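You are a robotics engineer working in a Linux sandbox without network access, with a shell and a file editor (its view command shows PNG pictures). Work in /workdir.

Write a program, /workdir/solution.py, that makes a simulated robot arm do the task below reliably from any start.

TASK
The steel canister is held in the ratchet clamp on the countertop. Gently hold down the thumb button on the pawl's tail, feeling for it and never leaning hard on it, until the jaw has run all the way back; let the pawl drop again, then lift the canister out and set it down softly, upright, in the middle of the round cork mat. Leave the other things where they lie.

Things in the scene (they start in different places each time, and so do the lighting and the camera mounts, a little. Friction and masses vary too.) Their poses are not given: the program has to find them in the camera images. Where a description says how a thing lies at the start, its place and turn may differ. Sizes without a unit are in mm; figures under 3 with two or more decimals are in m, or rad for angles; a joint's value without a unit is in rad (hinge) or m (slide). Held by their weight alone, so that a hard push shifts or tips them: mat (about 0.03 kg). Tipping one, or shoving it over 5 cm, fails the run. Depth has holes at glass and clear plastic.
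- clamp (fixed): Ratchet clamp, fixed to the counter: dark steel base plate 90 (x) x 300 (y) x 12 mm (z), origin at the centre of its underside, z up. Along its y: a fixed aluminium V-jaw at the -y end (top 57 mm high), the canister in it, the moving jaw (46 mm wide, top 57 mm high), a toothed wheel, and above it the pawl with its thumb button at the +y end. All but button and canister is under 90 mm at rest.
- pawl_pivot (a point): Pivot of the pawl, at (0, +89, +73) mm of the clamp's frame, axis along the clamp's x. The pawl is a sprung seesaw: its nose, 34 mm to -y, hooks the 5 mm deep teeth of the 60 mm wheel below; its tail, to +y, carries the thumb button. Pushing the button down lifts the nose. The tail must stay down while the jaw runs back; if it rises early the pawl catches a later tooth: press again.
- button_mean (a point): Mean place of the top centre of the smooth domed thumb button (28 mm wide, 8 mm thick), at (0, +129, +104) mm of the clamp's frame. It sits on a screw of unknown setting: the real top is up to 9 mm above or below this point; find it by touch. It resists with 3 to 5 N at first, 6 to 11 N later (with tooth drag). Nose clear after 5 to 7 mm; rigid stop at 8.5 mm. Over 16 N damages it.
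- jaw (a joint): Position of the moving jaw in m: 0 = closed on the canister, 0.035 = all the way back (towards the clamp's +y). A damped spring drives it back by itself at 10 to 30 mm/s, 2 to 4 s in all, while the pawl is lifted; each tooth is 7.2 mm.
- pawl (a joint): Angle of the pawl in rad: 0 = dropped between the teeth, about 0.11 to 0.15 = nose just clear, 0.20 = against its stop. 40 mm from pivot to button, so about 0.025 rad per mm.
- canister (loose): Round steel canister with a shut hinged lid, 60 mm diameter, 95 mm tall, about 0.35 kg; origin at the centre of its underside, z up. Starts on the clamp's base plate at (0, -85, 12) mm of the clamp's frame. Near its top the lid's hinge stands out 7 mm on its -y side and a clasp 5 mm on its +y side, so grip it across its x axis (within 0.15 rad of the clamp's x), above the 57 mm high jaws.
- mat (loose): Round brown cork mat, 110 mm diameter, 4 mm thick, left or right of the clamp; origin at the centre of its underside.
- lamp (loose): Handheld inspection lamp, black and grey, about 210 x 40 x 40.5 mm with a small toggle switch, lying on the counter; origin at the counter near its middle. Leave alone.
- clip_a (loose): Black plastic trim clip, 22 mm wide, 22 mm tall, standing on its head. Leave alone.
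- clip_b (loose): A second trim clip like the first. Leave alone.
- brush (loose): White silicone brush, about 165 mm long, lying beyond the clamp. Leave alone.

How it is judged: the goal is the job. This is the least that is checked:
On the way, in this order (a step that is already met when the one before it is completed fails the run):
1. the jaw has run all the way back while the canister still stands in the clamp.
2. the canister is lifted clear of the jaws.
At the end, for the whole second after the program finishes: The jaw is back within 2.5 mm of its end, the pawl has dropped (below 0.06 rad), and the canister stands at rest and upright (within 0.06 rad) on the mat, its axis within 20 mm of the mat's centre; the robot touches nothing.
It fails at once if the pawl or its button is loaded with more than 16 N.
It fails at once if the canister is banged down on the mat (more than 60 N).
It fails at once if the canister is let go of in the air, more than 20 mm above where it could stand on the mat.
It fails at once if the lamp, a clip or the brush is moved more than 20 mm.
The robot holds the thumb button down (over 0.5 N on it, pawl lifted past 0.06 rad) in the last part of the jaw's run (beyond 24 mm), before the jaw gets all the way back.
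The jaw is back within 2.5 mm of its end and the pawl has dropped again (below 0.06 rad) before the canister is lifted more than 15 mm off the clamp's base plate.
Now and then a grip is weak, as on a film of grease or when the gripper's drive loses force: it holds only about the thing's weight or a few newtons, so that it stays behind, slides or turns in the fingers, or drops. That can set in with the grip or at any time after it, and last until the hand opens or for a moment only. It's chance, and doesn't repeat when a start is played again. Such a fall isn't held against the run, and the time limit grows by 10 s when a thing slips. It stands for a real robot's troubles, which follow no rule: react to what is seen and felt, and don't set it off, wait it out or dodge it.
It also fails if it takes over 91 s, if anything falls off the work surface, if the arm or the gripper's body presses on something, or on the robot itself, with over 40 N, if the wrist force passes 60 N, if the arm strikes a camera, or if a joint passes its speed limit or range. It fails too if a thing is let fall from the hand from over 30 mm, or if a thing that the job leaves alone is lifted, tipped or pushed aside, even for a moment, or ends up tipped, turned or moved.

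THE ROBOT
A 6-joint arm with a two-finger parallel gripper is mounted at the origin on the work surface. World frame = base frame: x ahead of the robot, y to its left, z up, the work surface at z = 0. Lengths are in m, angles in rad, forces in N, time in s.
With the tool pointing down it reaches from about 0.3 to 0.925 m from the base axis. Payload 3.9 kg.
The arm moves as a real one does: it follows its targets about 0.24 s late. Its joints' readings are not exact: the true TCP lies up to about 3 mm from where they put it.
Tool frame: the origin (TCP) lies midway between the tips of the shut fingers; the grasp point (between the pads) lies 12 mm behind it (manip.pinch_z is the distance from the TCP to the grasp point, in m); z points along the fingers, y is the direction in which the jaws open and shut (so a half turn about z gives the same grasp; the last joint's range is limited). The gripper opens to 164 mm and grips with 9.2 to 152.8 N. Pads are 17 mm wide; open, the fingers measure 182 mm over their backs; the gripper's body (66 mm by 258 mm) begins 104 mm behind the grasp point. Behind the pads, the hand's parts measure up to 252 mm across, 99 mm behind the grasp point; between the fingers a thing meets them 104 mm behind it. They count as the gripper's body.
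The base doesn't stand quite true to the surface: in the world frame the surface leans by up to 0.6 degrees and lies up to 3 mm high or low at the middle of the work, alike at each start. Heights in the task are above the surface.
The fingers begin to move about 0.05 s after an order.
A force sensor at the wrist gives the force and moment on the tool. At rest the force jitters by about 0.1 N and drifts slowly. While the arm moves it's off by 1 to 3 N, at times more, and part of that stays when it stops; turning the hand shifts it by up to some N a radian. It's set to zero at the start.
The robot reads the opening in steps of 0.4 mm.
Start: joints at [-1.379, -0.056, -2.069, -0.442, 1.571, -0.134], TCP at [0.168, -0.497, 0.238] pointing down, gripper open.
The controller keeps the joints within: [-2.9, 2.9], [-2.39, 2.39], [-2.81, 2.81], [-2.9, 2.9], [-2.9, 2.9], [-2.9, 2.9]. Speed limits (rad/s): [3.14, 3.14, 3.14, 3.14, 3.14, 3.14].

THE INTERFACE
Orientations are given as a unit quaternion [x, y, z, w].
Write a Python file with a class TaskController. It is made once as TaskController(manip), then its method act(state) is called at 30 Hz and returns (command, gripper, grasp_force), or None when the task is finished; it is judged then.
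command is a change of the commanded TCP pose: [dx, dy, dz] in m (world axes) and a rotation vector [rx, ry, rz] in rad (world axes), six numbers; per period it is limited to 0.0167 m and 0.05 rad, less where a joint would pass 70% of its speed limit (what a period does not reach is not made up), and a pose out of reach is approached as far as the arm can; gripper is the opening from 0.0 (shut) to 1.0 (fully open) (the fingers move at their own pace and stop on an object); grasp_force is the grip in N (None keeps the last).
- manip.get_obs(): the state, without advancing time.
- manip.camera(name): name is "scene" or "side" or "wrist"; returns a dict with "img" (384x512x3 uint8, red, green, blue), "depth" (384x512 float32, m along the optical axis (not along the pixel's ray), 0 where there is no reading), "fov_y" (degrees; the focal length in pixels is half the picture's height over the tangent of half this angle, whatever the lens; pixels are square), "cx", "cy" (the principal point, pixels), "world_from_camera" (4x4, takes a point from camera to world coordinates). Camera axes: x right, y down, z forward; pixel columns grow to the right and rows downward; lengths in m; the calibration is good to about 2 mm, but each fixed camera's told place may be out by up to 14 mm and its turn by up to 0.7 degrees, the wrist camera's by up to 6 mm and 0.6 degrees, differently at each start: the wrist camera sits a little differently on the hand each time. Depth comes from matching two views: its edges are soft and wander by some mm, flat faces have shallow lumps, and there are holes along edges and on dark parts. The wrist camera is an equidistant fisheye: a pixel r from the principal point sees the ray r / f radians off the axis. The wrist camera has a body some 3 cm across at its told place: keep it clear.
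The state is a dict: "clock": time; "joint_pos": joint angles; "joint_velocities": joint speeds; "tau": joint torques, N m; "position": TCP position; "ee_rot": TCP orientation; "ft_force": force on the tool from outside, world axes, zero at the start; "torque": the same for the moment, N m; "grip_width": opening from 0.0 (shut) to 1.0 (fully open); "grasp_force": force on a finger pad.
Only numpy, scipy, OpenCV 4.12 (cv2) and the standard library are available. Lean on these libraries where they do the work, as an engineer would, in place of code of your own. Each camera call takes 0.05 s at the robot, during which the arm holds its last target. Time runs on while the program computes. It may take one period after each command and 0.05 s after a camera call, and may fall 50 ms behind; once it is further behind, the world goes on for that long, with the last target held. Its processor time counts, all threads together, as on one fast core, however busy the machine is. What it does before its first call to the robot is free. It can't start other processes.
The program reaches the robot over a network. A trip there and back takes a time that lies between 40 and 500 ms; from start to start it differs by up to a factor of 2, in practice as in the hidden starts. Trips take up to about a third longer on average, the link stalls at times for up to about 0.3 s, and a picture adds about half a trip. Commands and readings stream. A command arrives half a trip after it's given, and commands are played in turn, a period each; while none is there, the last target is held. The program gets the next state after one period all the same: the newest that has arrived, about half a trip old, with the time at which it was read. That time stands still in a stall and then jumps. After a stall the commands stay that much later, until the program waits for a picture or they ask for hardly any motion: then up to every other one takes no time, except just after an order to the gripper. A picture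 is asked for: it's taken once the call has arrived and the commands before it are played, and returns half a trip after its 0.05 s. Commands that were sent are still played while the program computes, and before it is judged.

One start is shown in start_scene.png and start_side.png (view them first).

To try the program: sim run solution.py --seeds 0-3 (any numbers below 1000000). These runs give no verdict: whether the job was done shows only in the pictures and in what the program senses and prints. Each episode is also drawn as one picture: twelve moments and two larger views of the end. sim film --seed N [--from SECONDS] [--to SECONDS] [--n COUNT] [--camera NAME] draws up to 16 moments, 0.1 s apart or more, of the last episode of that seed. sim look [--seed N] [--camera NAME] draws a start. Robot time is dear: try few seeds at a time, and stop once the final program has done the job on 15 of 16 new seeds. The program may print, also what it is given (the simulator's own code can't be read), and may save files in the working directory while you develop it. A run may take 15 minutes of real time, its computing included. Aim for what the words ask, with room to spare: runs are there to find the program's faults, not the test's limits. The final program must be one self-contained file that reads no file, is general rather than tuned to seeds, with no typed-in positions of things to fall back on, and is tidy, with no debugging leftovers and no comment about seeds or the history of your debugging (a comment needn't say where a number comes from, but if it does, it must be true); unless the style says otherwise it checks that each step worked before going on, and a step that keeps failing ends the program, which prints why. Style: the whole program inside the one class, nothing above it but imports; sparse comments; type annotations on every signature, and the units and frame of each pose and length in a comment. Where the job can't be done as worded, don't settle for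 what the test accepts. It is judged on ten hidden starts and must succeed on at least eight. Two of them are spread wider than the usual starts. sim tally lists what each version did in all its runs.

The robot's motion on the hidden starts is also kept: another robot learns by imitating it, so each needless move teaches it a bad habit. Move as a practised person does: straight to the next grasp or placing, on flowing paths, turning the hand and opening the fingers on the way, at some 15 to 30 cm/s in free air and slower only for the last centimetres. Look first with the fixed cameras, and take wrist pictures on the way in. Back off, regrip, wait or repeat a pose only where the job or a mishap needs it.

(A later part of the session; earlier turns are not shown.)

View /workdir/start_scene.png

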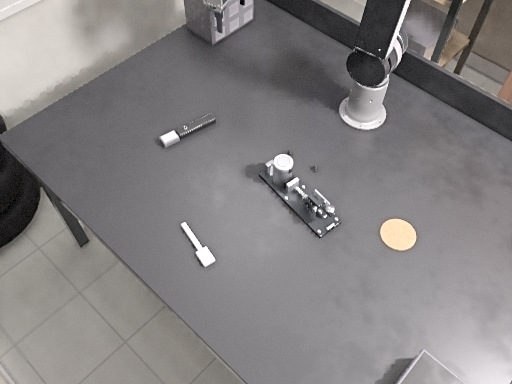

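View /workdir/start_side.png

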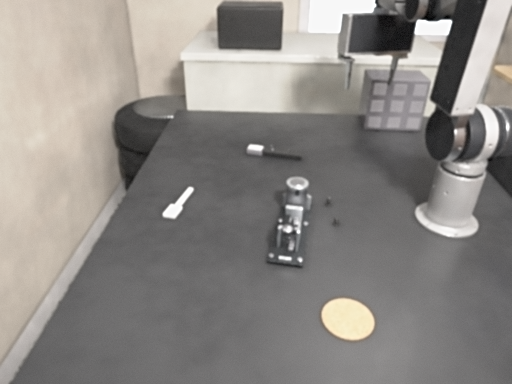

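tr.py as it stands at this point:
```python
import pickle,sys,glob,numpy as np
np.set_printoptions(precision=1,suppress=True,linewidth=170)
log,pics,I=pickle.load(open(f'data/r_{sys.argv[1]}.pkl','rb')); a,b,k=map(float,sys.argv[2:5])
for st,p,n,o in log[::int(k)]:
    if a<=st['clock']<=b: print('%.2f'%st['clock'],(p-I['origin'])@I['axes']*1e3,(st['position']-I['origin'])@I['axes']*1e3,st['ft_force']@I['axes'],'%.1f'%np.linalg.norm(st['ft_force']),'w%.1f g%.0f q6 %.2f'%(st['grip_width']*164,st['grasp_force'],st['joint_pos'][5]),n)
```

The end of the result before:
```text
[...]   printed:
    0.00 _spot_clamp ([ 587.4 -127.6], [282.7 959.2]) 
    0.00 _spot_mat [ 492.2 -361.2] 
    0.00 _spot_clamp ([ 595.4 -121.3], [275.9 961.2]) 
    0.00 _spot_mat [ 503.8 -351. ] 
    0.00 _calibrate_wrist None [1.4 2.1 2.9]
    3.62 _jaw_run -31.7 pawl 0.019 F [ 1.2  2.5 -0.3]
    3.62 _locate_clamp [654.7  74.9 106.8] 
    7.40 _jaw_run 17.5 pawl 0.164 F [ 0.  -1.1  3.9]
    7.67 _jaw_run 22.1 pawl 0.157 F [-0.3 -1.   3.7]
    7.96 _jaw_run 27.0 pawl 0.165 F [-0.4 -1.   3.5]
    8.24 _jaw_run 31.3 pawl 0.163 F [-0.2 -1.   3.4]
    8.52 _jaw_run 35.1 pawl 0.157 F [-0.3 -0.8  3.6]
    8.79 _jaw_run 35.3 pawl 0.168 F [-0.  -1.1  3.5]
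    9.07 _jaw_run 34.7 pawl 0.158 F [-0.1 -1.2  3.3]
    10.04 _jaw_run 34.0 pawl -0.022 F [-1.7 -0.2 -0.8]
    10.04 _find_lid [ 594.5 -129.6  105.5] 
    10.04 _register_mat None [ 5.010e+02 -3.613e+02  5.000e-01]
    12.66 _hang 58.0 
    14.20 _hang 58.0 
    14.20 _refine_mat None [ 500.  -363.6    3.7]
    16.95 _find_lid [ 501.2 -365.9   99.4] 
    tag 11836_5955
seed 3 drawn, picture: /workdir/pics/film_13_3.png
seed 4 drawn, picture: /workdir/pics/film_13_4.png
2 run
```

```bash
cd /workdir; python3 tr.py 11836_5955 3 20 3; python3 tr.py 11869_5728 4.5 7.3 2;  python3 tr.py 11869_5728 15 17.3 2
```

View /workdir/pics/film_13_3.png

```text
3.08 [-14.2  57.3 190.4] [-39.5 -35.8 201.6] [-0.   0.5 -1.1] 1.2 w50.1 g0 q6 1.46 _approach_button/_move
3.17 [ -9.8  82.8 187.1] [-31.9 -11.5 198.9] [0.8 0.3 1.5] 1.8 w50.1 g0 q6 1.52 _approach_button/_move
3.28 [ -7.1 104.2 184.1] [-23.8  17.5 195.7] [1.3 1.2 0.9] 1.9 w50.1 g0 q6 1.59 _approach_button/_move
3.38 [ -5.7 121.4 181.6] [-18.   42.  192.7] [1.4 2.2 0.7] 2.7 w50.1 g0 q6 1.65 _approach_button/_move
3.48 [ -5.2 134.3 179.7] [-13.1  67.4 189.4] [ 1.1  0.9 -0.7] 1.6 w50.1 g0 q6 1.71 _approach_button/_move
3.57 [ -5.1 141.9 178.5] [-10.1  88.3 186.6] [1.5 1.2 0.6] 2.1 w50.1 g0 q6 1.76 _approach_button/_move
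3.86 [ -4.4 138.9 173.3] [ -6.3 132.4 180.2] [-0.1  1.5 -0.2] 1.5 w50.1 g0 q6 1.86 _release_clamp/_press/_move
3.96 [ -3.  133.4 162.8] [ -5.7 137.5 179.5] [-0.3  0.8 -0.3] 0.9 w48.1 g0 q6 1.87 _release_clamp/_press/_move
3.97 [ -1.5 127.8 148.9] [ -5.6 137.7 179.5] [ 0.   0.7 -0.2] 0.7 w47.7 g0 q6 1.87 _release_clamp/_press/_move
3.97 [ -0.5 123.9 134.7] [ -5.6 137.7 179.5] [ 0.   0.7 -0.2] 0.7 w47.7 g0 q6 1.87 _release_clamp/_press/_move
4.26 [ -0.1 122.2 123.5] [ -3.6 137.1 171. ] [ 0.3  0.2 -1.3] 1.3 w6.8 g0 q6 1.87 _release_clamp/_press/_move
4.36 [ -0.  121.8 116.7] [ -3.1 135.7 168.3] [-0.2  1.2  0.9] 1.5 w0.8 g0 q6 1.87 _release_clamp/_press/_move
4.46 [ -0.  121.8 115.3] [ -2.1 132.7 161.6] [-0.1  0.4  0.6] 0.7 w0.4 g0 q6 1.87 _release_clamp/_press
4.57 [ -0.  121.8 115.3] [ -1.2 128.3 149.5] [-0.6  1.7 -0.3] 1.8 w0.4 g0 q6 1.86 _release_clamp/_press
4.66 [ -0.  121.8 115.3] [ -0.6 125.2 138.4] [ 1.2  1.  -0.8] 1.8 w0.4 g0 q6 1.86 _release_clamp/_press
4.76 [ -0.  121.8 115.3] [ -0.2 123.1 128.1] [ 0.8 -0.4 -0.1] 0.9 w0.4 g0 q6 1.85 _release_clamp/_press
4.86 [ -0.  121.8 115.3] [ -0.1 122.1 121.4] [0.4 1.1 0.2] 1.2 w0.4 g0 q6 1.85 _release_clamp/_press
4.96 [ -0.  122.6 114.6] [  0.1 121.7 118.2] [-0.4  0.5 -0.3] 0.6 w0.4 g0 q6 1.85 _release_clamp/_press
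5.06 [ -0.  123.3 113.9] [  0.2 121.6 117. ] [-0.1  0.9 -0.4] 1.0 w0.4 g0 q6 1.85 _release_clamp/_press
5.16 [ -0.  124.  113.2] [  0.3 121.7 116.3] [-0.1  0.9 -0.3] 1.0 w0.4 g0 q6 1.85 _release_clamp/_press
5.26 [ -0.  124.7 112.5] [  0.4 121.6 115.6] [0.3 0.4 0.2] 0.5 w0.4 g0 q6 1.85 _release_clamp/_press
5.37 [ -0.  125.5 111.8] [  0.6 122.  114.9] [-0.3  0.6 -0. ] 0.7 w0.4 g0 q6 1.85 _release_clamp/_press
5.46 [ -0.  126.2 111.1] [  0.5 122.7 114.2] [0.1 0.5 0.1] 0.5 w0.4 g0 q6 1.85 _release_clamp/_press
5.56 [ -0.  126.9 110.4] [  0.3 123.5 113.4] [ 0.1  0.8 -0. ] 0.8 w0.4 g0 q6 1.85 _release_clamp/_press
5.67 [ -0.  127.6 109.7] [  0.2 124.4 112.5] [0.1 0.4 0.1] 0.5 w0.4 g0 q6 1.85 _release_clamp/_press
5.77 [ -0.  128.3 109. ] [  0.  125.3 111.7] [-0.   0.5  0.1] 0.5 w0.4 g0 q6 1.86 _release_clamp/_press
5.86 [ -0.  129.1 108.3] [ -0.1 126.  111.1] [ 0.   0.2 -0. ] 0.2 w0.4 g0 q6 1.86 _release_clamp/_press
5.95 [ -0.  129.8 107.6] [  0.1 126.5 110.6] [-0.8 -1.3  3.7] 4.0 w0.4 g2 q6 1.86 _release_clamp/_press/sink
6.06 [ -0.  130.4 107. ] [  0.2 127.1 110. ] [-0.9 -1.5  5.6] 5.9 w0.4 g3 q6 1.86 _release_clamp/_press/sink
6.17 [ -0.  131.  106.4] [  0.2 127.8 109.3] [-0.9 -1.9  5.5] 5.9 w0.4 g3 q6 1.86 _release_clamp/_press/sink
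6.26 [ -0.  131.6 105.8] [  0.3 128.4 108.7] [-0.8 -1.9  6.5] 6.8 w0.4 g3 q6 1.86 _release_clamp/_press/sink
6.37 [ -0.  132.2 105.2] [  0.3 129.1 108. ] [-1.  -2.6  6.5] 7.0 w0.4 g3 q6 1.86 _release_clamp/_press/sink
6.46 [ -0.  132.5 104.9] [  0.3 129.6 107.4] [-0.8 -2.6  6.1] 6.7 w0.4 g3 q6 1.86 _release_clamp/_press/sink
6.56 [ -0.  132.7 104.8] [  0.3 130.2 106.9] [-0.5 -2.1  6.4] 6.8 w0.4 g3 q6 1.86 _release_clamp/_press/sink
6.66 [ -0.  132.9 104.6] [  0.3 130.8 106.4] [-0.7 -1.8  5.5] 5.8 w0.4 g3 q6 1.86 _release_clamp/_press/sink
6.76 [ -0.  133.  104.5] [  0.1 131.4 105.7] [ 0.7 -0.2  3.6] 3.7 w0.4 g2 q6 1.87 _release_clamp/_press/sink
6.86 [ -0.  133.2 104.3] [  0.2 131.6 105.4] [ 0.6 -0.9  3.7] 3.9 w0.4 g2 q6 1.87 _release_clamp/_press/sink
6.96 [ -0.  133.3 104.2] [  0.2 131.9 105.2] [ 0.7 -1.2  3.8] 4.1 w0.4 g2 q6 1.87 _release_clamp/_press/sink
7.07 [ -0.  133.5 104. ] [  0.1 132.3 105. ] [ 0.2 -1.4  3.8] 4.1 w0.4 g2 q6 1.87 _release_clamp/_press/sink
7.16 [  0.  133.6 103.9] [  0.2 132.5 104.8] [ 0.4 -1.2  3.8] 4.0 w0.4 g2 q6 1.87 _release_clamp/_press/sink
7.27 [  0.  133.8 103.7] [  0.2 132.8 104.7] [ 0.2 -1.1  4. ] 4.1 w0.4 g2 q6 1.87 _release_clamp/_press/sink
7.37 [  0.  133.9 103.6] [  0.2 132.9 104.6] [ 0.4 -1.   3.9] 4.0 w0.4 g2 q6 1.87 _release_clamp/_press/sink
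7.63 [  0.  133.9 103.6] [  0.2 133.4 104.2] [-0.1 -1.2  3.6] 3.7 w0.4 g2 q6 1.87 _release_clamp/_press/_hold
7.92 [  0.  133.9 103.6] [  0.2 133.5 104.1] [ 0.1 -1.1  3.5] 3.7 w0.4 g2 q6 1.87 _release_clamp/_press/_hold
8.22 [  0.  133.9 103.6] [  0.2 133.5 104.1] [-0.1 -0.9  3.5] 3.6 w0.4 g2 q6 1.87 _release_clamp/_press/_hold
8.48 [  0.  133.9 103.6] [  0.2 133.5 104.1] [-0.1 -1.2  3.5] 3.7 w0.4 g2 q6 1.87 _release_clamp/_press/_hold
8.76 [  0.  133.9 103.6] [  0.1 133.6 104. ] [ 0.3 -1.   3.5] 3.7 w0.4 g2 q6 1.87 _release_clamp/_press/_hold
9.04 [  0.  133.9 103.6] [  0.2 133.5 104.1] [ 0.1 -1.1  3.6] 3.7 w0.4 g2 q6 1.87 _release_clamp/_press/_hold
9.31 [  0.  133.9 103.6] [  0.2 133.6 104.1] [ 0.2 -1.1  3.6] 3.7 w0.4 g2 q6 1.87 _release_clamp/_press/_hold
9.42 [  0.  131.2 108.9] [  0.2 133.6 104.1] [ 0.2 -1.   3.4] 3.6 w0.4 g2 q6 1.87 _release_clamp/_move
9.51 [  0.  123.3 117.9] [  0.2 133.6 104.1] [ 1.1 -0.2  4. ] 4.2 w1.6 g2 q6 1.87 _release_clamp/_move
9.62 [  0.  108.5 128.1] [  0.1 133.8 104.8] [0.9 0.5 2.9] 3.0 w14.3 g2 q6 1.87 _release_clamp/_move
9.72 [ -0.   87.2 137.4] [ -0.9 131.1 108.1] [-0.3  1.8 -0.5] 1.9 w28.6 g0 q6 1.86 _release_clamp/_move
9.81 [  0.   67.  143.7] [ -0.3 124.9 115.1] [ 0.4  1.3 -0.6] 1.4 w42.6 g0 q6 1.85 _release_clamp/_move
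9.91 [  0.   50.7 147.7] [  1.  112.6 125. ] [-0.9  1.3  0.8] 1.7 w57.3 g0 q6 1.84 _release_clamp/_move
10.02 [ -0.  40. 150.] [  1.1  93.6 134.2] [-0.  -0.2  0.5] 0.5 w73.6 g0 q6 1.81 _release_clamp/_move
10.29 [ -0.   34.  150.2] [  0.8  50.2 147.9] [-0.2 -1.1  0.5] 1.2 w94.7 g0 q6 1.74 _move_canister/_move
10.39 [ -0.1  22.  150.4] [  0.5  44.1 149.3] [-0.   0.1 -0.4] 0.4 w95.1 g0 q6 1.73 _move_canister/_move
10.50 [ -0.2   4.  150.3] [  0.3  39.8 150. ] [-0.4  0.7 -0.2] 0.8 w95.1 g0 q6 1.73 _move_canister/_move
10.59 [ -0.4 -20.  148.9] [  0.1  34.5 150.3] [-0.3  1.3 -0.5] 1.4 w95.1 g0 q6 1.72 _move_canister/_move
10.69 [ -0.5 -47.5 144.2] [ -0.3  24.4 150.3] [-0.4  1.   0. ] 1.1 w95.1 g0 q6 1.70 _move_canister/_move
10.80 [ -0.7 -70.4 132.4] [  0.    7.4 150.3] [0.9 1.2 0.2] 1.5 w95.1 g0 q6 1.67 _move_canister/_move
10.90 [ -0.7 -81.1 113.8] [  0.3 -13.9 148.9] [-1.1  0.7  0.7] 1.4 w95.1 g0 q6 1.64 _move_canister/_move
11.00 [ -0.7 -83.7  96.7] [  0.6 -37.6 144.6] [0.1 1.5 2. ] 2.5 w95.1 g0 q6 1.60 _move_canister/_move
11.10 [ -0.7 -84.2  83.8] [  0.9 -58.3 135.2] [-0.6 -0.2  1.1] 1.3 w95.1 g0 q6 1.57 _move_canister/_move
11.20 [ -0.7 -84.2  75.3] [  0.6 -72.  120.7] [ 0.  -1.2  0.1] 1.2 w95.1 g0 q6 1.55 _move_canister/_move
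11.29 [ -0.7 -84.2  72. ] [  0.2 -78.8 106.7] [-0.1 -0.4 -0.9] 1.0 w95.1 g0 q6 1.53 _move_canister/_move
11.39 [ -0.7 -84.2  72. ] [ -0.2 -82.5  93.3] [-0.9  0.2 -1.4] 1.7 w95.1 g0 q6 1.53 _move_canister/_settle
11.49 [ -0.7 -84.2  72. ] [ -0.4 -84.   83.3] [ 0.7  0.8 -1.6] 2.0 w95.1 g0 q6 1.53 _move_canister/_settle
11.59 [ -0.7 -84.2  72. ] [ -0.5 -84.5  77.6] [-0.1  0.5 -0.7] 0.9 w95.1 g0 q6 1.52 _move_canister/_settle
11.70 [ -0.7 -84.2  72. ] [ -0.4 -84.6  74.8] [ 0.2  0.7 -0.6] 0.9 w95.1 g0 q6 1.52 _move_canister/_close
11.80 [ -0.7 -84.2  72. ] [ -0.4 -84.6  73.6] [0.4 0.7 0.1] 0.8 w95.1 g0 q6 1.52 _move_canister/_close
11.90 [ -0.7 -84.2  72. ] [ -0.4 -84.6  73.1] [0.2 0.3 0.2] 0.4 w85.9 g0 q6 1.52 _move_canister/_close
11.98 [ -0.7 -84.2  72. ] [ -0.4 -84.6  72.8] [0.3 0.7 0.2] 0.7 w74.0 g0 q6 1.52 _move_canister/_close
12.09 [ -0.7 -84.2  73.3] [ -0.7 -84.1  72.5] [-1.7  1.9  2.7] 3.7 w59.3 g45 q6 1.52 _move_canister/_move
12.19 [ -0.7 -83.8  81.3] [ -0.7 -84.   72.5] [-2.6  3.   3.4] 5.2 w59.3 g45 q6 1.52 _move_canister/_move
12.28 [ -0.7 -83.1  94.9] [ -0.7 -84.   72.5] [-2.8  3.7  3.6] 5.9 w59.3 g45 q6 1.52 _move_canister/_move
12.40 [ -0.7 -82.3 109.9] [ -2.  -84.8  73.2] [-0.1 -0.  -4.7] 4.7 w59.3 g45 q6 1.52 _move_canister/_move
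12.49 [ -0.7 -81.7 122.3] [ -2.1 -84.8  78.9] [-0.2 -0.6 -4.7] 4.8 w59.3 g45 q6 1.52 _move_canister/_move
12.60 [ -0.7 -81.3 130.2] [ -1.3 -84.6  91.1] [-1.   2.  -3.7] 4.3 w59.3 g45 q6 1.52 _move_canister/_move
12.87 [ -1.1 -84.5 130.9] [ -0.4 -83.2 121.8] [-0.1  1.2 -2. ] 2.3 w59.3 g45 q6 1.53 _move_canister/_move
12.97 [ -2.1 -94.5 130.7] [ -0.5 -82.8 127.1] [ 0.   0.6 -1.8] 1.9 w59.3 g45 q6 1.53 _move_canister/_move
13.07 [  -3.6 -110.4  130.4] [ -0.7 -82.5 129.3] [-0.1  1.4 -2.6] 3.0 w59.3 g45 q6 1.53 _move_canister/_move
13.18 [  -5.8 -132.3  130. ] [ -0.8 -85.3 130.6] [ 0.3  2.5 -3.7] 4.5 w59.3 g45 q6 1.52 _move_canister/_move
13.28 [  -8.5 -159.5  129.4] [ -1.1 -93.7 131.5] [ 0.   2.8 -2.2] 3.5 w59.3 g45 q6 1.51 _move_canister/_move
13.37 [ -11.3 -187.4  128.9] [  -2.7 -106.3  131. ] [-1.  3. -3.] 4.4 w59.3 g45 q6 1.49 _move_canister/_move
13.47 [ -14.1 -215.2  128.3] [  -4.5 -127.3  130.6] [ 0.4  1.8 -2.4] 3.1 w59.3 g45 q6 1.45 _move_canister/_move
13.57 [ -16.8 -243.1  127.8] [  -6.5 -149.   130.2] [ 0.2  2.  -3.8] 4.3 w59.3 g45 q6 1.42 _move_canister/_move
13.67 [ -19.6 -270.7  127.2] [  -8.9 -175.   129.7] [-1.   1.8 -2.3] 3.1 w59.3 g45 q6 1.37 _move_canister/_move
13.77 [ -22.  -295.1  126.3] [ -11.5 -202.1  129.6] [-0.6 -0.2 -2.7] 2.8 w59.3 g45 q6 1.33 _move_canister/_move
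13.88 [ -23.9 -314.7  122.4] [ -15.3 -231.5  128.5] [-0.5  0.8 -4.4] 4.5 w59.3 g45 q6 1.28 _move_canister/_move
13.97 [ -25.2 -327.6  113.6] [ -17.6 -256.2  128.1] [-0.7  0.7 -2.1] 2.4 w59.3 g45 q6 1.24 _move_canister/_move
14.07 [ -25.7 -332.2  103.4] [ -20.3 -281.   126.8] [ 1.   1.7 -3.3] 3.8 w59.3 g45 q6 1.20 _move_canister/_move
14.17 [ -25.7 -332.8   97. ] [ -22.4 -302.   123.4] [ 1.  -0.8 -2. ] 2.4 w59.3 g45 q6 1.16 _move_canister/_move
14.44 [ -25.9 -333.7   91.1] [ -24.7 -329.5  104.3] [ 0.7 -0.9 -3.1] 3.3 w59.3 g45 q6 1.12 _move_canister/_set_down/_move
14.55 [ -26.  -334.8   81.1] [ -25.2 -331.6  100.2] [-0.   0.4 -2.7] 2.7 w59.3 g45 q6 1.12 _move_canister/_set_down/_move
14.65 [ -26.1 -335.2   73. ] [ -25.1 -332.7   97.4] [ 0.1  0.9 -1.7] 2.0 w59.3 g45 q6 1.12 _move_canister/_set_down/_move
14.74 [ -26.1 -335.3   70.2] [ -25.1 -333.7   92.3] [-0.1 -0.2 -2.5] 2.5 w59.3 g45 q6 1.11 _move_canister/_set_down/_move
14.84 [ -26.1 -335.3   70.2] [ -25.5 -334.6   84.6] [ 0.5  0.6 -3.1] 3.1 w59.3 g45 q6 1.11 _move_canister/_set_down
14.94 [ -26.1 -335.3   70.2] [ -25.9 -335.1   77.8] [-0.2  0.3 -4.3] 4.3 w59.3 g45 q6 1.11 _move_canister/_set_down
15.04 [ -26.1 -335.3   69.9] [ -26.  -335.3   73.7] [ 0.1 -0.  -3.4] 3.4 w59.3 g45 q6 1.11 _move_canister/_set_down
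15.15 [ -26.1 -335.3   69.1] [ -25.9 -335.6   71.9] [ 0.2  0.3 -3.5] 3.5 w59.3 g45 q6 1.11 _move_canister/_set_down
15.24 [ -26.1 -335.3   68.3] [ -25.8 -335.7   71.3] [ 0.2  0.3 -3. ] 3.1 w59.3 g45 q6 1.11 _move_canister/_set_down
15.34 [ -26.1 -335.3   67.5] [ -25.7 -335.7   70.8] [ 0.5  0.4 -2.8] 2.8 w59.3 g45 q6 1.11 _move_canister/_set_down
15.45 [ -26.1 -335.3   66.7] [ -25.8 -335.7   69.9] [-0.1  0.7 -2.3] 2.4 w59.3 g45 q6 1.11 _move_canister/_set_down
15.54 [ -26.1 -335.3   65.9] [ -25.8 -335.7   69.2] [ 0.2  0.1 -2.8] 2.8 w59.3 g45 q6 1.11 _move_canister/_set_down
15.65 [ -26.1 -335.3   65.1] [ -25.9 -335.7   68.4] [ 0.2  0.6 -2.7] 2.7 w59.3 g45 q6 1.11 _move_canister/_set_down
15.74 [ -26.1 -335.3   64.3] [ -25.9 -335.7   67.6] [ 0.   0.4 -2.9] 3.0 w59.3 g45 q6 1.11 _move_canister/_set_down
15.84 [ -26.1 -335.3   63.5] [ -25.9 -335.7   66.8] [-0.5  0.4 -2.6] 2.7 w59.3 g45 q6 1.11 _move_canister/_set_down
15.94 [ -26.1 -335.3   65.7] [ -25.7 -335.8   66.2] [-1.8  0.9  3.1] 3.7 w59.3 g45 q6 1.11 _move_canister/_hold
15.98 [ -26.1 -335.3   65.7] [ -25.4 -335.9   66.3] [-2.8  1.4  6. ] 6.8 w59.3 g45 q6 1.11 _move_canister/_hold
16.14 [ -26.1 -335.3   65.7] [ -25.1 -336.1   65.6] [-0.5  0.7 -0.9] 1.2 w63.7 g0 q6 1.11 _move_canister/_hold
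16.24 [ -26.1 -335.3   67.1] [ -25.5 -335.8   65.2] [-0.7  0.2  0.2] 0.7 w76.8 g0 q6 1.11 _move_canister/_move
16.35 [ -26.1 -335.3   75.1] [ -26.1 -335.6   65. ] [-0.3 -0.1 -0.2] 0.4 w91.5 g0 q6 1.11 _move_canister/_move
16.45 [ -26.1 -335.3   89.1] [ -26.2 -335.5   65.4] [-0.1  0.3  0.2] 0.4 w94.7 g0 q6 1.11 _move_canister/_move
16.55 [ -26.1 -335.3  108.1] [ -26.5 -335.4   66.1] [ 0.3 -0.2 -0.5] 0.6 w95.1 g0 q6 1.11 _move_canister/_move
16.65 [ -26.1 -335.3  124.4] [ -26.9 -335.2   69.9] [ 0.7  0.7 -1.6] 1.9 w95.1 g0 q6 1.11 _move_canister/_move
16.74 [ -26.1 -335.3  136.3] [ -26.5 -335.4   78. ] [ 0.4  0.2 -1.7] 1.8 w95.1 g0 q6 1.11 _move_canister/_move
16.84 [ -26.1 -335.3  143.7] [ -26.1 -335.5   91.6] [-1.2  0.8 -0.2] 1.5 w95.1 g0 q6 1.11 _move_canister/_move
16.95 [ -26.1 -335.3  145.7] [ -25.7 -335.8  108.5] [0.1 1.1 0.9] 1.5 w95.1 g0 q6 1.11 
4.54 [ -0.  122.8 112.3] [  0.2 122.2 115.3] [-0.4  0.  -0.5] 0.7 w0.4 g0 q6 1.65 _release_clamp/_press
4.61 [ -0.  123.3 111.8] [  0.2 122.  114.6] [ 0.  -0.2 -0.2] 0.3 w0.4 g0 q6 1.65 _release_clamp/_press
4.67 [ -0.  123.7 111.4] [  0.2 121.9 114.2] [-0.   0.  -0.3] 0.3 w0.4 g0 q6 1.65 _release_clamp/_press
4.74 [ -0.  124.2 110.9] [  0.2 121.9 113.7] [-0.2  0.1 -0.3] 0.4 w0.4 g0 q6 1.65 _release_clamp/_press
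4.80 [ -0.  124.6 110.4] [  0.2 121.9 113.3] [-0.3  0.1 -0.6] 0.7 w0.4 g0 q6 1.65 _release_clamp/_press
4.87 [ -0.  125.1 110. ] [  0.3 122.  112.9] [-0.2  0.4 -0.2] 0.5 w0.4 g0 q6 1.65 _release_clamp/_press
4.93 [ -0.  125.5 109.5] [  0.3 122.4 112.4] [-0.2 -0.1 -0.6] 0.6 w0.4 g0 q6 1.65 _release_clamp/_press
5.00 [ -0. 126. 109.] [  0.2 122.8 111.9] [-0.4 -0.2 -0.8] 0.9 w0.4 g0 q6 1.65 _release_clamp/_press
5.08 [ -0.  126.4 108.6] [  0.2 123.4 111.4] [ 0.7 -0.6 -0.4] 1.0 w0.4 g0 q6 1.65 _release_clamp/_press
5.13 [ -0.  126.9 108.1] [  0.1 123.9 110.9] [ 0.4 -0.4 -0.4] 0.7 w0.4 g0 q6 1.65 _release_clamp/_press
5.20 [ -0.  127.4 107.6] [  0.1 124.4 110.5] [-0.1 -0.2 -0.6] 0.7 w0.4 g0 q6 1.65 _release_clamp/_press
5.28 [ -0.  127.8 107.2] [  0.1 125.  109.9] [ 0.   0.1 -0.7] 0.7 w0.4 g0 q6 1.65 _release_clamp/_press
5.34 [ -0.  128.3 106.7] [  0.1 125.5 109.5] [-0.1 -0.1 -0.4] 0.4 w0.4 g0 q6 1.65 _release_clamp/_press
5.41 [ -0.  128.7 106.2] [  0. 126. 109.] [ 0.1 -0.3 -0.3] 0.5 w0.4 g0 q6 1.65 _release_clamp/_press
5.47 [ -0.  129.2 105.8] [  0.  126.5 108.5] [-0.  -0.2 -0.6] 0.6 w0.4 g0 q6 1.66 _release_clamp/_press
5.54 [ -0.  129.6 105.3] [  0. 127. 108.] [ 0.4 -0.3 -0.8] 0.9 w0.4 g0 q6 1.66 _release_clamp/_press
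5.60 [ -0.  130.1 104.8] [  0.1 127.3 107.7] [-0.3 -1.2  2. ] 2.3 w0.4 g1 q6 1.66 _release_clamp/_press
5.67 [ -0.  130.5 104.4] [  0.4 127.8 107.5] [-0.8 -2.1  4.8] 5.3 w0.4 g2 q6 1.66 _release_clamp/_press/sink
5.73 [ -0.  130.9 104. ] [  0.6 128.1 107.2] [-1.7 -2.8  7.2] 7.9 w0.4 g3 q6 1.66 _release_clamp/_press/sink
5.81 [ -0.  131.3 103.6] [  0.7 128.6 106.8] [-1.3 -2.2  6. ] 6.5 w0.4 g3 q6 1.66 _release_clamp/_press/sink
5.87 [ -0.  131.6 103.2] [  0.7 128.9 106.4] [-1.2 -2.1  5.7] 6.2 w0.4 g3 q6 1.66 _release_clamp/_press/sink
5.94 [ -0.  132.  102.8] [  0.7 129.4 105.9] [-1.1 -2.4  5.7] 6.3 w0.4 g3 q6 1.66 _release_clamp/_press/sink
6.01 [ -0.  132.4 102.4] [  0.7 129.7 105.5] [-1.4 -2.5  5.6] 6.3 w0.4 g3 q6 1.66 _release_clamp/_press/sink
6.08 [ -0.  132.8 102. ] [  0.7 130.1 105.1] [-1.  -2.4  5.8] 6.3 w0.4 g3 q6 1.66 _release_clamp/_press/sink
6.13 [ -0.  132.9 101.9] [  0.8 130.4 104.8] [-1.  -2.3  6.1] 6.6 w0.4 g3 q6 1.66 _release_clamp/_press/sink
6.20 [ -0.  133.  101.8] [  0.8 130.8 104.4] [-0.9 -3.1  6.8] 7.5 w0.4 g3 q6 1.67 _release_clamp/_press/sink
6.28 [ -0.  133.1 101.7] [  0.7 131.2 103.9] [-0.6 -2.3  5.6] 6.1 w0.4 g3 q6 1.67 _release_clamp/_press/sink
6.33 [ -0.  133.2 101.6] [  0.8 131.5 103.7] [-0.8 -2.8  6.3] 6.9 w0.4 g3 q6 1.67 _release_clamp/_press/sink
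6.40 [ -0.  133.3 101.5] [  0.9 131.8 103.4] [-0.9 -2.8  7. ] 7.6 w0.4 g4 q6 1.67 _release_clamp/_press/sink
6.47 [ -0.  133.4 101.4] [  0.7 132.1 103.1] [ 0.  -0.3  3.6] 3.7 w0.4 g2 q6 1.67 _release_clamp/_press/sink
6.54 [ -0.  133.5 101.3] [  0.6 132.3 102.8] [ 0.5 -0.8  3.8] 3.9 w0.4 g2 q6 1.67 _release_clamp/_press/sink
6.61 [ -0.  133.6 101.2] [  0.6 132.4 102.7] [ 1.1 -0.7  4.1] 4.3 w0.4 g2 q6 1.67 _release_clamp/_press/sink
6.67 [ -0.  133.7 101.1] [  0.5 132.5 102.5] [ 1.4 -0.8  4.1] 4.4 w0.4 g2 q6 1.67 _release_clamp/_press/sink
6.73 [ -0.  133.8 101. ] [  0.5 132.7 102.4] [ 1.6 -0.7  4.1] 4.5 w0.4 g2 q6 1.67 _release_clamp/_press/sink
6.81 [ -0.  133.9 100.9] [  0.4 132.9 102.2] [ 1.5 -0.8  4.2] 4.5 w0.4 g2 q6 1.67 _release_clamp/_press/sink
6.87 [ -0.  134.  100.8] [  0.3 133.  102. ] [ 1.5 -0.9  3.9] 4.3 w0.4 g2 q6 1.67 _release_clamp/_press/sink
6.94 [ -0.  134.1 100.7] [  0.2 133.1 101.8] [ 1.1 -0.8  4.1] 4.3 w0.4 g2 q6 1.67 _release_clamp/_press/sink
7.01 [ -0.  134.2 100.6] [  0.2 133.3 101.7] [ 1.4 -1.1  4.1] 4.5 w0.4 g2 q6 1.67 _release_clamp/_press/sink
7.08 [ -0.  134.2 100.6] [  0.2 133.3 101.6] [ 1.3 -1.3  4.3] 4.7 w0.4 g2 q6 1.67 _release_clamp/_press/_hold
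7.28 [ -0.  134.2 100.6] [  0.1 133.6 101.2] [ 1.6 -1.5  4.3] 4.8 w0.4 g2 q6 1.67 _release_clamp/_press/_hold
15.03 [-35.2 354.5  78.5] [-37.6 348.6  99.2] [-0.8 -0.8 -4.6] 4.7 w59.3 g45 q6 2.11 _move_canister/_set_down/_move
15.08 [-34.8 355.3  72.1] [-37.  349.7  97.3] [-0.9 -1.  -3.8] 4.0 w59.3 g45 q6 2.11 _move_canister/_set_down/_move
15.15 [-34.6 355.6  67.4] [-35.9 351.1  94.3] [ 0.7  0.2 -2.6] 2.7 w59.3 g45 q6 2.11 _move_canister/_set_down/_move
15.22 [-34.6 355.7  64.9] [-35.  352.6  89.3] [-0.5 -0.1 -3.6] 3.7 w59.3 g45 q6 2.11 _move_canister/_set_down/_move
15.28 [-34.6 355.7  64.9] [-34.8 353.4  84.4] [-0.8 -0.3 -4.4] 4.5 w59.3 g45 q6 2.11 _move_canister/_set_down
15.35 [-34.6 355.7  64.9] [-34.7 354.   78.8] [ 0.1  0.4 -5.2] 5.2 w59.3 g45 q6 2.11 _move_canister/_set_down
15.43 [-34.6 355.7  64.9] [-34.7 354.5  73.3] [ 0.2  0.1 -5.2] 5.2 w59.3 g45 q6 2.11 _move_canister/_set_down
15.48 [-34.6 355.7  64.9] [-34.7 354.7  70.3] [ 0.2 -0.  -5.3] 5.3 w59.3 g45 q6 2.11 _move_canister/_set_down
15.56 [-34.6 355.7  64.3] [-34.6 354.9  68. ] [ 0.2 -0.5 -5. ] 5.0 w59.3 g45 q6 2.11 _move_canister/_set_down
15.62 [-34.6 355.7  63.8] [-34.5 355.1  66.9] [ 0.4  0.1 -4.3] 4.3 w59.3 g45 q6 2.11 _move_canister/_set_down
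15.68 [-34.6 355.7  63.3] [-34.5 355.2  66.3] [ 0.5 -0.  -4.4] 4.4 w59.3 g45 q6 2.11 _move_canister/_set_down
15.75 [-34.6 355.7  62.7] [-34.4 355.2  65.9] [ 0.5 -0.2 -4.3] 4.3 w59.3 g45 q6 2.11 _move_canister/_set_down
15.82 [-34.6 355.7  62.2] [-34.4 355.3  65.3] [ 0.4 -0.6 -4.3] 4.3 w59.3 g45 q6 2.11 _move_canister/_set_down
15.89 [-34.6 355.7  61.7] [-34.4 355.3  64.9] [ 0.2 -0.5 -4.3] 4.4 w59.3 g45 q6 2.11 _move_canister/_set_down
15.96 [-34.6 355.7  61.1] [-34.4 355.3  64.4] [ 0.2 -0.5 -4.1] 4.1 w59.3 g45 q6 2.11 _move_canister/_set_down
16.02 [-34.6 355.7  60.6] [-34.5 355.3  63.8] [-0.2 -0.7 -4.5] 4.6 w59.3 g45 q6 2.11 _move_canister/_set_down
16.08 [-34.6 355.7  60.1] [-34.5 355.3  63.3] [-0.2 -0.2 -5.2] 5.2 w59.3 g45 q6 2.11 _move_canister/_set_down
16.16 [-34.6 355.7  59.5] [-34.5 355.3  62.7] [-0.2 -0.2 -4.6] 4.6 w59.3 g45 q6 2.11 _move_canister/_set_down
16.23 [-34.6 355.7  59. ] [-34.6 355.3  62.1] [-0.  -0.4 -4.1] 4.1 w59.3 g45 q6 2.11 _move_canister/_set_down
16.29 [-34.6 355.7  58.5] [-34.5 355.3  61.6] [-0.3 -0.3 -4. ] 4.0 w59.3 g45 q6 2.11 _move_canister/_set_down
16.36 [-34.6 355.7  57.9] [-34.6 355.3  61. ] [-0.2 -0.6 -4.3] 4.3 w59.3 g45 q6 2.11 _move_canister/_set_down
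16.43 [-34.6 355.7  60.2] [-34.4 355.4  60.7] [-2.1 -0.9  0.9] 2.4 w59.3 g45 q6 2.11 _move_canister/_hold
16.49 [-34.6 355.7  60.2] [-34.  355.7  60.7] [-3.4 -1.9  7. ] 8.1 w59.3 g45 q6 2.11 _move_canister/_hold
16.55 [-34.6 355.7  60.2] [-33.6 356.   60.7] [-4.2 -2.8 11.3] 12.4 w59.7 g19 q6 2.11 _move_canister/_hold
16.62 [-34.6 355.7  60.2] [-33.9 355.8  60.2] [-0.6 -0.  -0.2] 0.6 w66.4 g0 q6 2.11 _move_canister/_hold
16.68 [-34.6 355.7  60.2] [-34.2 355.6  59.9] [-0.1 -0.4 -0.5] 0.6 w74.4 g0 q6 2.11 _move_canister/_hold
16.76 [-34.6 355.7  63.6] [-34.6 355.4  59.7] [-0.2 -0.4 -0.5] 0.7 w85.1 g0 q6 2.11 _move_canister/_move
16.82 [-34.6 355.7  69.6] [-34.7 355.3  59.9] [-0.3 -0.3 -0.8] 0.9 w92.3 g0 q6 2.11 _move_canister/_move
16.88 [-34.6 355.7  78.2] [-34.8 355.3  60.1] [-0.3 -0.  -1. ] 1.0 w94.3 g0 q6 2.11 _move_canister/_move
16.95 [-34.6 355.7  89.6] [-35.2 355.   60.6] [-0.2  0.5 -0.6] 0.8 w94.7 g0 q6 2.11 _move_canister/_move
17.02 [-34.6 355.7 102.6] [-35.6 354.8  62.6] [ 0.1 -0.2 -1.4] 1.4 w95.1 g0 q6 2.11 _move_canister/_move
17.09 [-34.6 355.7 114. ] [-35.5 354.9  67.6] [ 0.1  0.7 -0.8] 1.1 w95.1 g0 q6 2.11 _move_canister/_move
17.16 [-34.6 355.7 123.4] [-35.1 355.   74.5] [ 0.4  0.5 -2.9] 3.0 w95.1 g0 q6 2.11 _move_canister/_move
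17.23 [-34.6 355.7 130.8] [-35.  355.1  83.4] [ 0.7 -0.6 -1.7] 1.9 w95.1 g0 q6 2.11 _move_canister/_move
17.29 [-34.6 355.7 136.2] [-34.7 355.3  93.6] [ 0.7 -0.5 -1.3] 1.6 w95.1 g0 q6 2.11 _move_canister/_move
```

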